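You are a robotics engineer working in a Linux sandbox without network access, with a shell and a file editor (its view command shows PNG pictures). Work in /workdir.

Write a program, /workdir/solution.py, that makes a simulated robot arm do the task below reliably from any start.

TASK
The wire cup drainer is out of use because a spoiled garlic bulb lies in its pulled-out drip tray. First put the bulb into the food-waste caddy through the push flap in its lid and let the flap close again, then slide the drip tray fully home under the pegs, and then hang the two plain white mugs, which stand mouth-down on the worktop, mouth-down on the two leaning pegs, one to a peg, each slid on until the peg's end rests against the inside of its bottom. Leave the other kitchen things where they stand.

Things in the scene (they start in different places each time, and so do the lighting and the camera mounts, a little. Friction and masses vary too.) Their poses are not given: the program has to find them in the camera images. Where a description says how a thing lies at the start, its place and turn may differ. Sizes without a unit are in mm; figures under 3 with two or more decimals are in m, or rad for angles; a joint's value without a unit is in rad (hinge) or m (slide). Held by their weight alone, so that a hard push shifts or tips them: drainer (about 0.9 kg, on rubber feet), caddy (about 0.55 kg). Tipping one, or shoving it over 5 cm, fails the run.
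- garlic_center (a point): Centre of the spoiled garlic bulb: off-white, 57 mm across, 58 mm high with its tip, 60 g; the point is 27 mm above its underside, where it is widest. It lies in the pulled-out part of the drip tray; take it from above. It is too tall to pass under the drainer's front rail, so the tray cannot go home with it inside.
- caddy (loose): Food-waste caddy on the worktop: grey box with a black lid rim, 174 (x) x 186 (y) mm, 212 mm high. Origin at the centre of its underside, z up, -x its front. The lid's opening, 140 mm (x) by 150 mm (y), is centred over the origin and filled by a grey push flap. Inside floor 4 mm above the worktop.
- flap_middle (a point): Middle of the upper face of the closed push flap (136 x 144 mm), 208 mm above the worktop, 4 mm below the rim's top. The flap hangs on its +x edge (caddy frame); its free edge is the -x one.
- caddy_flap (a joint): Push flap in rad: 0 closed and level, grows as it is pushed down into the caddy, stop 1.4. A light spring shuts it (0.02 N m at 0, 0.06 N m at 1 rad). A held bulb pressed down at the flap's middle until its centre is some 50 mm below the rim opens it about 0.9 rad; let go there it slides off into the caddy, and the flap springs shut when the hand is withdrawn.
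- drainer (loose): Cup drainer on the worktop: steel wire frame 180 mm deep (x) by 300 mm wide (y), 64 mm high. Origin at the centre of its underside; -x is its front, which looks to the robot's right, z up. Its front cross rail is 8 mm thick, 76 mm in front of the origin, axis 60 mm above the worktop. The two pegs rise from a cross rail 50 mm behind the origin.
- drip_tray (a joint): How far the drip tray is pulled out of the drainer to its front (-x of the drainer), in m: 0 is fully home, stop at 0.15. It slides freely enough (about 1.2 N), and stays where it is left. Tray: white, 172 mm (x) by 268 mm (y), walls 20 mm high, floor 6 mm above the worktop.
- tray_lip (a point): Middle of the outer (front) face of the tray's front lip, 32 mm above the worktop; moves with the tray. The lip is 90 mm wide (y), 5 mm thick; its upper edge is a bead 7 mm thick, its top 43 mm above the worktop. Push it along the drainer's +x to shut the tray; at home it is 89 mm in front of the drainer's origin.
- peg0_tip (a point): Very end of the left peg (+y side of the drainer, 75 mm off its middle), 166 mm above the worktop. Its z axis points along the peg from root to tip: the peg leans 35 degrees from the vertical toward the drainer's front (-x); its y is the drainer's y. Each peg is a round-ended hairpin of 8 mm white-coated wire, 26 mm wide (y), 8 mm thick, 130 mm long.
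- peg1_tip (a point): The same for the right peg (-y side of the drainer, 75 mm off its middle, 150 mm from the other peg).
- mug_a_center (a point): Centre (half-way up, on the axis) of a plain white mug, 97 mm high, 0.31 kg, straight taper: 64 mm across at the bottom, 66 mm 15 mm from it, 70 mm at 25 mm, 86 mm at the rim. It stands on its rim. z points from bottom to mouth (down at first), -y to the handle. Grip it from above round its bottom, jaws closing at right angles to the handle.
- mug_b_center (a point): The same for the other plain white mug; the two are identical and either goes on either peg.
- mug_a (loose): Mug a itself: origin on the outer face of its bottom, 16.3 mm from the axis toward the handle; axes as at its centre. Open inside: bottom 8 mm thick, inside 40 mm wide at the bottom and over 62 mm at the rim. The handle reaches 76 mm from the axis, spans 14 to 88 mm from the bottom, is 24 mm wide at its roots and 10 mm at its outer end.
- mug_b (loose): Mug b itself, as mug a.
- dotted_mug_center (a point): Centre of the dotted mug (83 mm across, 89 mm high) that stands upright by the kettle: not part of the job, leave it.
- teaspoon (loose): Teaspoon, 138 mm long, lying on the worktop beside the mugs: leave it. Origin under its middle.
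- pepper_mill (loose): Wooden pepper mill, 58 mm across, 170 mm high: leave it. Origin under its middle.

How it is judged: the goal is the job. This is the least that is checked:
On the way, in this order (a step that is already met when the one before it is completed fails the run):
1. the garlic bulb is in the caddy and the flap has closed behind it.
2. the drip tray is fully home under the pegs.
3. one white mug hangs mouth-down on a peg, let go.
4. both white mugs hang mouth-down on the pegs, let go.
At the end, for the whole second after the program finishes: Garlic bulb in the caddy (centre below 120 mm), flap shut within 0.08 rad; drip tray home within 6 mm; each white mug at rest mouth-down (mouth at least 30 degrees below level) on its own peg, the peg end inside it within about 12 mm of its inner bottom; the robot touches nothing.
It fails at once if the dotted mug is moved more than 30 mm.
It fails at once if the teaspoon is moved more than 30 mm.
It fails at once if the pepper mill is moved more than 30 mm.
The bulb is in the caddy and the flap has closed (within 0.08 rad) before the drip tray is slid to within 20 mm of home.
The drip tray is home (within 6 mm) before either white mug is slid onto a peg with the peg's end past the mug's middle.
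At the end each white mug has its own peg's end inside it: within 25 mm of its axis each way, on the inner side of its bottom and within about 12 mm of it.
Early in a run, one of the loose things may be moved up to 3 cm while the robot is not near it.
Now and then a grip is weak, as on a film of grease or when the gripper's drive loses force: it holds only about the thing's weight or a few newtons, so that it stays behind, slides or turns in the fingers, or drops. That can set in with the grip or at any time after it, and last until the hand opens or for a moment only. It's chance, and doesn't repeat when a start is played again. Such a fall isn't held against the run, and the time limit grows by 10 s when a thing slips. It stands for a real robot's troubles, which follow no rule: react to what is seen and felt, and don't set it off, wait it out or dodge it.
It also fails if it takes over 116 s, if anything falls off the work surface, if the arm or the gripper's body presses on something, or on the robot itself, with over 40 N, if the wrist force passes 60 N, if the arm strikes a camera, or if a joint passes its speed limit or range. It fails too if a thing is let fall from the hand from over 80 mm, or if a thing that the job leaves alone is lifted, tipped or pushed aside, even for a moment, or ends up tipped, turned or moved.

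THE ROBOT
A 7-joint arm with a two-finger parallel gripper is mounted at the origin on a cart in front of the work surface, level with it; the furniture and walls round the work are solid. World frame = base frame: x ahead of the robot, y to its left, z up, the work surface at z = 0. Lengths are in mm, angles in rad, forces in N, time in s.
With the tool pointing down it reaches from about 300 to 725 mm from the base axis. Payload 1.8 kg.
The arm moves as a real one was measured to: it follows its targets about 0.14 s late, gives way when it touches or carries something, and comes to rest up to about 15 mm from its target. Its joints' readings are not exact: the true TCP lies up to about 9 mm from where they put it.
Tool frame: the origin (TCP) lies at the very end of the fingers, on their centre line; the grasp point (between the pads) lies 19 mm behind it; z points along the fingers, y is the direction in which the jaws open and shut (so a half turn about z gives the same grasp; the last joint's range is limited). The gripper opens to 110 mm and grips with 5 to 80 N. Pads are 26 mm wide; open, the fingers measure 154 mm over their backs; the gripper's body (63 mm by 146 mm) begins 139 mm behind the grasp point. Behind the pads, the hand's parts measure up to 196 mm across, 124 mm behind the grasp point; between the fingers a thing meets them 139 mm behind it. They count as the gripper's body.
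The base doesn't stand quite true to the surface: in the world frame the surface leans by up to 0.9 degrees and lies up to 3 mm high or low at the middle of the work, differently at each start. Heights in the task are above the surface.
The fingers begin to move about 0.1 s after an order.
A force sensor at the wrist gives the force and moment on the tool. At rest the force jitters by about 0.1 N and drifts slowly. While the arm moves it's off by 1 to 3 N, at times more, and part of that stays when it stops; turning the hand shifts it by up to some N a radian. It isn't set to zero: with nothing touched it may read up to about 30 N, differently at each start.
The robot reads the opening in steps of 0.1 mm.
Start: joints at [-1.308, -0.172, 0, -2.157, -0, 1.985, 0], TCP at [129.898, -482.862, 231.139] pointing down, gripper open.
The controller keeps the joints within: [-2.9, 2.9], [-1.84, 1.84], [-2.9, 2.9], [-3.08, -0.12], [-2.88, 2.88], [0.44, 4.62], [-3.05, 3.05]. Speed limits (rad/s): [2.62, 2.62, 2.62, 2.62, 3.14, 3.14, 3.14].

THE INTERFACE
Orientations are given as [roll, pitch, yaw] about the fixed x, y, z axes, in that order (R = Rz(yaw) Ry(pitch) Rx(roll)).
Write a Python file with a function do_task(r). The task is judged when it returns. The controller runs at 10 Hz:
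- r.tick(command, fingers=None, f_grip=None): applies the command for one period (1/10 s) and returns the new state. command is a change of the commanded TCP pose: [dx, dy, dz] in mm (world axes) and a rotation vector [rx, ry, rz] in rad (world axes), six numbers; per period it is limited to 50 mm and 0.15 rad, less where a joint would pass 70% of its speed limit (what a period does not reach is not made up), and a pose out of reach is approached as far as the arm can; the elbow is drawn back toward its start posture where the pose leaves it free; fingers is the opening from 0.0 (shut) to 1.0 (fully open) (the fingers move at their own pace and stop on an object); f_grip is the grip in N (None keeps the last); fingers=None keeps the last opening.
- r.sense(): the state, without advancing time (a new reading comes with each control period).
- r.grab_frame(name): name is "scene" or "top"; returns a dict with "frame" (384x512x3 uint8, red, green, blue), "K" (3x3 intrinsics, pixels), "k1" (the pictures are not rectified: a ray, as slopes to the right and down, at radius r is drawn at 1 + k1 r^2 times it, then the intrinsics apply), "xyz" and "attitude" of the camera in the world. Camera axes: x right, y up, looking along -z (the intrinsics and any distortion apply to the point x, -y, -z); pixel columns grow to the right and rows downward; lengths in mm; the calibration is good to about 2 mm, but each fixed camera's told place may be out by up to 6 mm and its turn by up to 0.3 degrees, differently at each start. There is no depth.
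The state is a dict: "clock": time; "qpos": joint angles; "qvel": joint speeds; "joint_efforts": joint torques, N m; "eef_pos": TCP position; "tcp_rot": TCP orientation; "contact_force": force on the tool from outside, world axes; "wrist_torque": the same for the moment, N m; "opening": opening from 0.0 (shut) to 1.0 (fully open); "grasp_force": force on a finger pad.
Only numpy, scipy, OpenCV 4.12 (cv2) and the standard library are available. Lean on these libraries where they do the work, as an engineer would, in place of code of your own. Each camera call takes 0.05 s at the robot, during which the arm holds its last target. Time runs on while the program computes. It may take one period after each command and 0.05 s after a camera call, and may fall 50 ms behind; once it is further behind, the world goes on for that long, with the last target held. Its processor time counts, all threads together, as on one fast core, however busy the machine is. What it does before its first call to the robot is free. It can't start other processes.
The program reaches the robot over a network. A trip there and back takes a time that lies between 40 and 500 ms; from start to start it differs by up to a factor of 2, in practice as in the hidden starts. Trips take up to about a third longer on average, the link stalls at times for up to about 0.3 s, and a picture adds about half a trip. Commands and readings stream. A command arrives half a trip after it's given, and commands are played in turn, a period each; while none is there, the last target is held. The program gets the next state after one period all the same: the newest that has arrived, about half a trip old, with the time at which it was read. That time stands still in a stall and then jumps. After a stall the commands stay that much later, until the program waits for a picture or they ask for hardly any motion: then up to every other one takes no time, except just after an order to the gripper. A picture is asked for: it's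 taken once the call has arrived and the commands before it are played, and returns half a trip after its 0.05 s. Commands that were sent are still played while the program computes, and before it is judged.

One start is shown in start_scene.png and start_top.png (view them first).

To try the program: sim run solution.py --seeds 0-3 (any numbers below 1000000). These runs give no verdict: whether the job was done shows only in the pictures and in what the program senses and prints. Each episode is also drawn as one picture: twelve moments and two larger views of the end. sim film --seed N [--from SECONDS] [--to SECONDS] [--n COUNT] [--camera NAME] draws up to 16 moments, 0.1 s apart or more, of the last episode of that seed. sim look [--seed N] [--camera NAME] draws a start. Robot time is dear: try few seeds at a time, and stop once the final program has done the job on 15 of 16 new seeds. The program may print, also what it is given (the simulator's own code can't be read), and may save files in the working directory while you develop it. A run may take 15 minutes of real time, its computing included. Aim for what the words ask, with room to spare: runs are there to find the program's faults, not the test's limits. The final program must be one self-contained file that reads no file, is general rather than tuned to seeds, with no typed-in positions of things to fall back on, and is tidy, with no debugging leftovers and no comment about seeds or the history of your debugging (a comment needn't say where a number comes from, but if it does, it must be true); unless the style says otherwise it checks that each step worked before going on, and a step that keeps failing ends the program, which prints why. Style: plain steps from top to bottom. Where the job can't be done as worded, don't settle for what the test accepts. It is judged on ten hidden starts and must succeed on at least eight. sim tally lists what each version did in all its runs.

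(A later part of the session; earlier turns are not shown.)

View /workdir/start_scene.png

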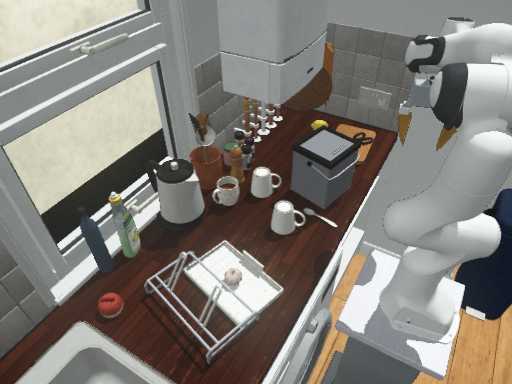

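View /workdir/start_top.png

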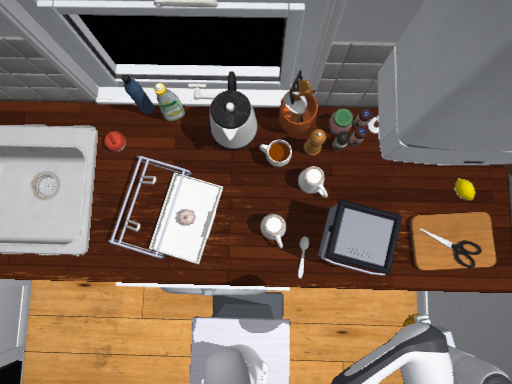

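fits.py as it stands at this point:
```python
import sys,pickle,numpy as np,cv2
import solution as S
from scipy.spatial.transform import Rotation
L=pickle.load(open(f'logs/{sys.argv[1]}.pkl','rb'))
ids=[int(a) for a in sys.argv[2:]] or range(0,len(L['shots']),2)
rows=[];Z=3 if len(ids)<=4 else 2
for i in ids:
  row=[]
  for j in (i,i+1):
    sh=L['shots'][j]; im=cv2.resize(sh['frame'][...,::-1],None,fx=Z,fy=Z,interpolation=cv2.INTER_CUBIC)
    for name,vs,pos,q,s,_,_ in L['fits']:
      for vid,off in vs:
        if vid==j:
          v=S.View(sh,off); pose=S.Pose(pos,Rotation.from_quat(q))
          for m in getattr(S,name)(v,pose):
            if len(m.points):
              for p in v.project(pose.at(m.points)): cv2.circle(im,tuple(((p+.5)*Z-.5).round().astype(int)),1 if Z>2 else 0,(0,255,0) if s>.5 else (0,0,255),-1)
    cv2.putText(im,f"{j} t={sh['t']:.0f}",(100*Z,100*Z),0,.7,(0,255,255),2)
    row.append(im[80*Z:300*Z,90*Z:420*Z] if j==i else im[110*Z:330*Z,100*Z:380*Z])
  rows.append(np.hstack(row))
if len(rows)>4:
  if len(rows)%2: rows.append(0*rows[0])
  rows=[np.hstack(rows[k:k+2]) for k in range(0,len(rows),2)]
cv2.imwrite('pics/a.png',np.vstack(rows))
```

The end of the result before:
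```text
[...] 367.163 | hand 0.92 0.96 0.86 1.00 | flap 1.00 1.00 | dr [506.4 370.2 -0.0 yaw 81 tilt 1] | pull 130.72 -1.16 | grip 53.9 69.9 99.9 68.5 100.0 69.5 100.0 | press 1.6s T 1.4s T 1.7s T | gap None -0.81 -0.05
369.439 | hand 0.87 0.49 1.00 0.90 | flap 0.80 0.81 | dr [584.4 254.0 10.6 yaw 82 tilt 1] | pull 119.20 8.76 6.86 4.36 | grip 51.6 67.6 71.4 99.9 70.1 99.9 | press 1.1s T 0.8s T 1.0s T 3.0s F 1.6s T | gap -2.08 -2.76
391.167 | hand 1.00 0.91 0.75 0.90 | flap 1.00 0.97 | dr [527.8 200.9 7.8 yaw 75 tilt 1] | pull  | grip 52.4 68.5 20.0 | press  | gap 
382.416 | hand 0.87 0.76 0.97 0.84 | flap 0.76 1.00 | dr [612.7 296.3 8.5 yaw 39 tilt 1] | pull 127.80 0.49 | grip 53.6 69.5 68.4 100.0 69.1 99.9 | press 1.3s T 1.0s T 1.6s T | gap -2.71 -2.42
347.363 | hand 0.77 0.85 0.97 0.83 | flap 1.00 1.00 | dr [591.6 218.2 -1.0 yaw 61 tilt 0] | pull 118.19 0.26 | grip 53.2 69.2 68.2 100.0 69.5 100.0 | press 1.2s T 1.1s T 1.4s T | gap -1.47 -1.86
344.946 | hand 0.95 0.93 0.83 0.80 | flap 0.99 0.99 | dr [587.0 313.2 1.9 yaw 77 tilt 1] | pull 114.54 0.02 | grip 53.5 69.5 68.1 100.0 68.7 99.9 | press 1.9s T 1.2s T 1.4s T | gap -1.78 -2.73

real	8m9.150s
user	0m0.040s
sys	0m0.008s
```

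```bash
cd /workdir; sed -n '/> push_tray/,$p' logs/378.287.txt | cut -c1-150; echo; sed -n '/> push_tray/,/> pick_mug/p' logs/369.439.txt | grep -v 'fit mug'| cut -c1-150; grep -A9 'hang_mug' logs/369.439.txt | head -12; echo; sed -n '/> push_tray/,/> hang_mug/p' logs/367.163.txt | cut -c1-150; echo; cat logs/391.167.txt; python3 fits.py 378.287 6 8 12; cp pics/a.png pics/b.png; python3 fits.py 391.167 2 4 6 8
```

View /workdir/pics/b.png

View /workdir/pics/a.png

```text
  24.9 > push_tray
  28.5   settle 0.5s err [ 1.9 -1.6  7.1] open 0.5 F [-2.8  5.3  0.9]
  29.7   settle 0.6s err [ 1.8 -0.9  1.3] open 0.5 F [-2.9  5.1  0.9]
  34.2   press 1.7s True tool [460.3 267.1 33.1 yaw 89 tilt 0] dF [-0.8 -3.9  1. ] open 0.5 F [-3.7  1.2  1.8]
  34.8 > park
  38.5     fit drainer_model #8 [466.1 374.1 7.0 yaw 88 tilt 0] 0.63 d=[-0.5  9.  -0.1]
  38.5     fit tray_model #8 [466.5 366.0 7.1 yaw 88 tilt 0] 0.58 d=[ 0.8  6.  -0. ]
  38.5   tray_pull = 8.02
  38.5     fit mug_model #8 [603.9 -243.7 63.2 yaw -42 tilt 0] 0.97 d=[ 4.9 -4.7  1.2]
  38.5     fit mug_model #8 [379.8 -234.6 65.3 yaw 11 tilt 0] 0.93 d=[-0.2 -4.6  3.3]
  38.5 > push_tray
  42.0   settle 0.6s err [ 1.3 -1.7  8.1] open 0.5 F [-3.2  5.   0.6]
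  43.2   settle 0.6s err [ 1.6 -0.4  1.9] open 0.5 F [-3.2  5.3  0.6]
  44.8   press 0.5s True tool [458.8 267.0 33.0 yaw 89 tilt 0] dF [-0.7 -3.6  1.1] open 0.5 F [-3.9  1.7  1.7]
  45.4 > park
  49.2     fit drainer_model #10 [466.1 374.1 7.0 yaw 88 tilt 0] 0.63 d=[ 0. -0. -0.]
  49.2     fit tray_model #10 [466.5 366.0 7.1 yaw 88 tilt 0] 0.56 d=[ 0.8  5.9 -0. ]
  49.2   tray_pull = 8.08
  49.2     fit mug_model #10 [603.8 -243.6 63.4 yaw -42 tilt 0] 0.97 d=[ 4.8 -4.6  1.4]
  49.2     fit mug_model #10 [379.8 -234.6 65.2 yaw 11 tilt 0] 0.94 d=[-0.2 -4.6  3.2]
  49.2 > push_tray
  52.7   settle 0.6s err [ 0.9 -1.9  6. ] open 0.5 F [-3.2  5.2  0.8]
  54.0   settle 0.7s err [ 1.7 -0.4  2. ] open 0.5 F [-3.   5.4  0.9]
  55.2   press 0.0s True tool [459.0 267.6 32.9 yaw 89 tilt 0] dF [-1.1 -3.6  0.7] open 0.5 F [-4.   1.8  1.6]
  55.7 > park
  59.5     fit drainer_model #12 [466.0 374.6 7.0 yaw 88 tilt 0] 0.60 d=[-0.1  0.5 -0. ]
  59.5     fit tray_model #12 [465.1 352.8 7.2 yaw 88 tilt 0] 0.41 d=[-0.6 -7.3  0. ]
  59.5   tray_pull = 21.35

  24.9 > push_tray
  28.4   settle 0.6s err [ 1.5 -2.6  8.1] open 0.5 F [ 0.2 -4.6  0.9]
  29.6   settle 0.6s err [ 1.7 -2.4  1.8] open 0.5 F [ 0.4 -4.7  0.7]
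  33.2   press 1.1s True tool [535.5 156.7 35.5 yaw 83 tilt 0] dF [-1.3 -3.6  1.1] open 0.5 F [-0.9 -8.3  1.8]
  33.8 > park
  37.5     fit drainer_model #8 [584.8 259.7 10.6 yaw 80 tilt 1] 0.63 d=[0.4 5.7 0. ]
  37.5     fit tray_model #8 [584.1 250.9 10.6 yaw 80 tilt 1] 0.52 d=[ 0.7 -0.9 -0. ]
  37.5   tray_pull = 8.76
  37.5 > push_tray
  41.0   settle 0.7s err [ 0.4 -2.5  8.1] open 0.5 F [ 0.8 -4.7  0.4]
  42.3   settle 0.6s err [1.  0.1 2.5] open 0.5 F [ 0.6 -4.5  0.7]
  44.1   press 0.8s True tool [561.2 154.5 34.6 yaw 80 tilt 1] dF [-1.6 -3.3  0.3] open 0.5 F [-1.  -7.8  1. ]
  44.8 > park
  48.5     fit drainer_model #10 [584.8 261.4 10.6 yaw 80 tilt 1] 0.64 d=[0.  1.7 0. ]
  48.5     fit tray_model #10 [584.5 252.8 10.6 yaw 80 tilt 1] 0.55 d=[ 0.8 -1.  -0. ]
  48.5   tray_pull = 6.86
  48.5 > push_tray
  52.0   settle 0.7s err [ 0.5 -2.5  8.2] open 0.5 F [ 0.5 -4.6  0.5]
  53.2   settle 0.6s err [1.  0.  2.5] open 0.5 F [ 0.6 -4.5  0.4]
  55.3   press 1.0s True tool [561.7 156.2 34.6 yaw 81 tilt 1] dF [-1.5 -3.5  0.7] open 0.5 F [-0.9 -8.   1.1]
  55.9 > park
  59.6     fit drainer_model #12 [584.9 263.1 10.7 yaw 80 tilt 1] 0.68 d=[0.2 3.4 0. ]
  59.6     fit tray_model #12 [584.6 255.3 10.6 yaw 80 tilt 1] 0.53 d=[ 0.5 -0.5 -0. ]
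  59.6   tray_pull = 4.36
  59.6 > pick_mug
  63.7 > hang_mug
  68.3   settle 1.8s err [-1.8 -0.1 -2.7] open 71.4 F [ 1.  -4.6 -3.4]
  68.7     fit mug_model #14 [649.4 183.8 256.9 yaw 77 tilt 26] 0.28 d=[0.9 0.2 6. ]
  68.7     fit mug_model #14 [649.0 181.0 259.9 yaw 79 tilt 14] 0.33 d=[ 0.5 -2.6  9. ]
  68.7     fit mug_model #14 [648.6 179.9 258.3 yaw 78 tilt 34] 0.36 d=[ 0.1 -3.6  7.4]
  68.7     fit mug_model #14 [648.2 181.5 254.2 yaw 80 tilt 1] 0.17 d=[-0.3 -2.1  3.3]
  68.7     fit mug_model #14 [648.9 184.6 250.7 yaw 79 tilt 50] 0.16 d=[ 0.4  1.1 -0.2]
  68.7   held_mug = [648.5 183.6 250.9 yaw 80 tilt 26]
  74.2   press 3.0s False tool [661.4 239.6 140.1 yaw 80 tilt 26] dF [-0.9 -1.1  2.1] open 71.4 F [-0.3 -5.7 -0.9]
  74.9   fingers 0.7s None tool [663.3 243.1 141.6 yaw 80 tilt 26] open 99.9 F [ 0.6 -4.7  0.5]
--
  83.6 > hang_mug

  24.2 > push_tray
  27.8   settle 0.6s err [ 2.  -1.4  7.3] open 0.5 F [-3.3 -1.5 -3.7]
  29.1   settle 0.7s err [ 1.7 -0.8  1.5] open 0.5 F [-2.9 -1.3 -3.3]
  33.5   press 1.6s True tool [489.3 272.4 26.8 yaw 82 tilt 0] dF [-1.4 -3.7  0.9] open 0.5 F [-4.2 -4.9 -2.4]
  34.1 > park
  37.9     fit drainer_model #8 [507.1 371.3 0.0 yaw 81 tilt 1] 0.72 d=[ 0.7  1.  -0. ]
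  37.9     fit tray_model #8 [504.5 371.7 0.0 yaw 81 tilt 1] 0.41 d=[-1.3  5.4 -0.1]
  37.9   tray_pull = -1.16
  37.9     fit mug_model #8 [395.5 -236.6 63.6 yaw 16 tilt 0] 0.95 d=[ 0.5 -6.6  1.6]
  37.9     fit mug_model #8 [573.2 -64.5 61.1 yaw -40 tilt 0] 0.97 d=[ 4.2  0.5 -0.9]
  37.9 > pick_mug
  39.9 ! pick_mug: the arm does not get to its goal
  40.0   fingers 0.1s None tool [411.8 -250.4 209.7 yaw 15 tilt 6] open 99.9 F [-16.9   7.1  45.7]
  40.0 > park
  42.2     fit drainer_model #10 [507.1 371.2 0.0 yaw 81 tilt 1] 0.72 d=[ 0.7  0.9 -0. ]
  42.2     fit foot_model #10 [580.2 341.9 136.8 yaw 81 tilt 30] 0.25 d=[ 1.  -0.3 -1.9]
  42.2     fit foot_model #10 [575.3 339.0 159.4 yaw 81 tilt 28] 0.19 d=[-3.6 -1.4 -0.8]
  42.2   gap_on_peg = None
  42.2     fit mug_model #10 [395.4 -236.6 63.6 yaw 16 tilt 0] 0.94 d=[ 0.4 -3.6  1.6]
  42.2     fit mug_model #10 [573.3 -64.4 61.0 yaw -40 tilt 0] 0.97 d=[ 4.3  0.6 -1. ]
  42.2 > pick_mug
  44.1   settle 0.5s err [2.8 1.8 4.3] open 100.0 F [-2.4 -1.3 -3.7]
  47.1   settle 2.3s err [ 2.9 -0.   1.1] open 100.0 F [-3.7 -1.  -3.7]
  47.7   fingers 0.6s None tool [394.1 -236.9 62.9 yaw 15 tilt 1] open 68.5 F [-3.7 -1.2 -3.3]
  47.7 > hang_mug

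   0.0 > calibrate
   4.4     fit open_hand_model #0 [474.4 -276.0 267.7 yaw 45 tilt 33] 1.00 d=[-0.7  3.8  4. ]
   4.4     fit open_hand_model #1 [468.6 -281.6 260.7 yaw 45 tilt 33] 0.91 d=[-6.4 -1.8 -3.1]
   7.5     fit open_hand_model #2 [500.7 28.7 204.9 yaw 46 tilt 35] 0.75 d=[-3.9 -2.1  7.6]
   7.5     fit open_hand_model #3 [498.1 29.3 193.5 yaw 46 tilt 35] 0.90 d=[-6.6 -1.4 -3.8]
   7.5     fit drainer_model #0 [527.8 200.9 7.8 yaw 75 tilt 1] 0.96 d=[-2.2 -1.1  7.8]
   7.5     fit bulb_model #2 [482.4 70.5 40.6 yaw 0 tilt 0] 0.50 d=[ 0.4  0.5 -0.2]
   7.5   find_bulb = [482.4  70.5  40.6]
   7.5 > pick_bulb
   9.8   settle 0.5s err [ 1.8 -1.7  6.1] open 88.0 F [-0.5 10.   3.1]
  11.1   settle 0.5s err [ 2.  -1.1  2.1] open 88.0 F [-0.5 10.4  3.5]
  11.7   fingers 0.6s None tool [481.0 71.4 25.4 yaw 76 tilt 1] open 52.4 F [-0.4 10.3  3.7]
  13.8     fit flap_model #4 [453.7 -419.3 2.2 yaw -9 tilt 1] 1.00 d=[-4.3 -0.3  2.2]
  13.8 > push_through_flap
  17.8   settle 1.7s err [ 0.7 -2.   4.1] open 52.4 F [-0.8  9.7  2.3]
  19.6   settle 0.6s err [-0.5  1.9  3. ] open 52.4 F [-1.4 10.3  2.7]
  20.4   fingers 0.8s None tool [459.7 -422.4 142.6 yaw -8 tilt 8] open 68.5 F [-1.4  9.8  3.5]
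  21.3 > park
  23.4     fit bulb_model #6 [452.2 206.6 40.6 yaw -0 tilt 0] 0.36 d=[-2.8  7.6 -0.1]
  23.4   find_bulb = [452.2 206.6  40.6]
  23.4 > pick_bulb
  26.8   settle 0.8s err [ 1.9 -2.1  6.9] open 88.0 F [-0.6 10.3  3. ]
  28.4   settle 0.7s err [ 1.6 -0.1  2.3] open 88.0 F [-0.4  9.9  2.9]
  29.1   fingers 0.8s None tool [450.6 205.8 24.8 yaw 76 tilt 1] open 20.0 F [-1.3 10.   3.2]
  29.1 ! pick_bulb: the fingers missed the bulb
  29.1 > park
  32.7   find_bulb = None
  32.7     fit flap_model #8 [453.5 -419.3 2.1 yaw -9 tilt 1] 0.97 d=[-0.2  0.  -0.1]
  32.7   flap_shut = True
  32.7     fit drainer_model #8 [330.0 -336.9 0.7 yaw 138 tilt 0] 0.25 d=[4.  1.1 0.7]
```

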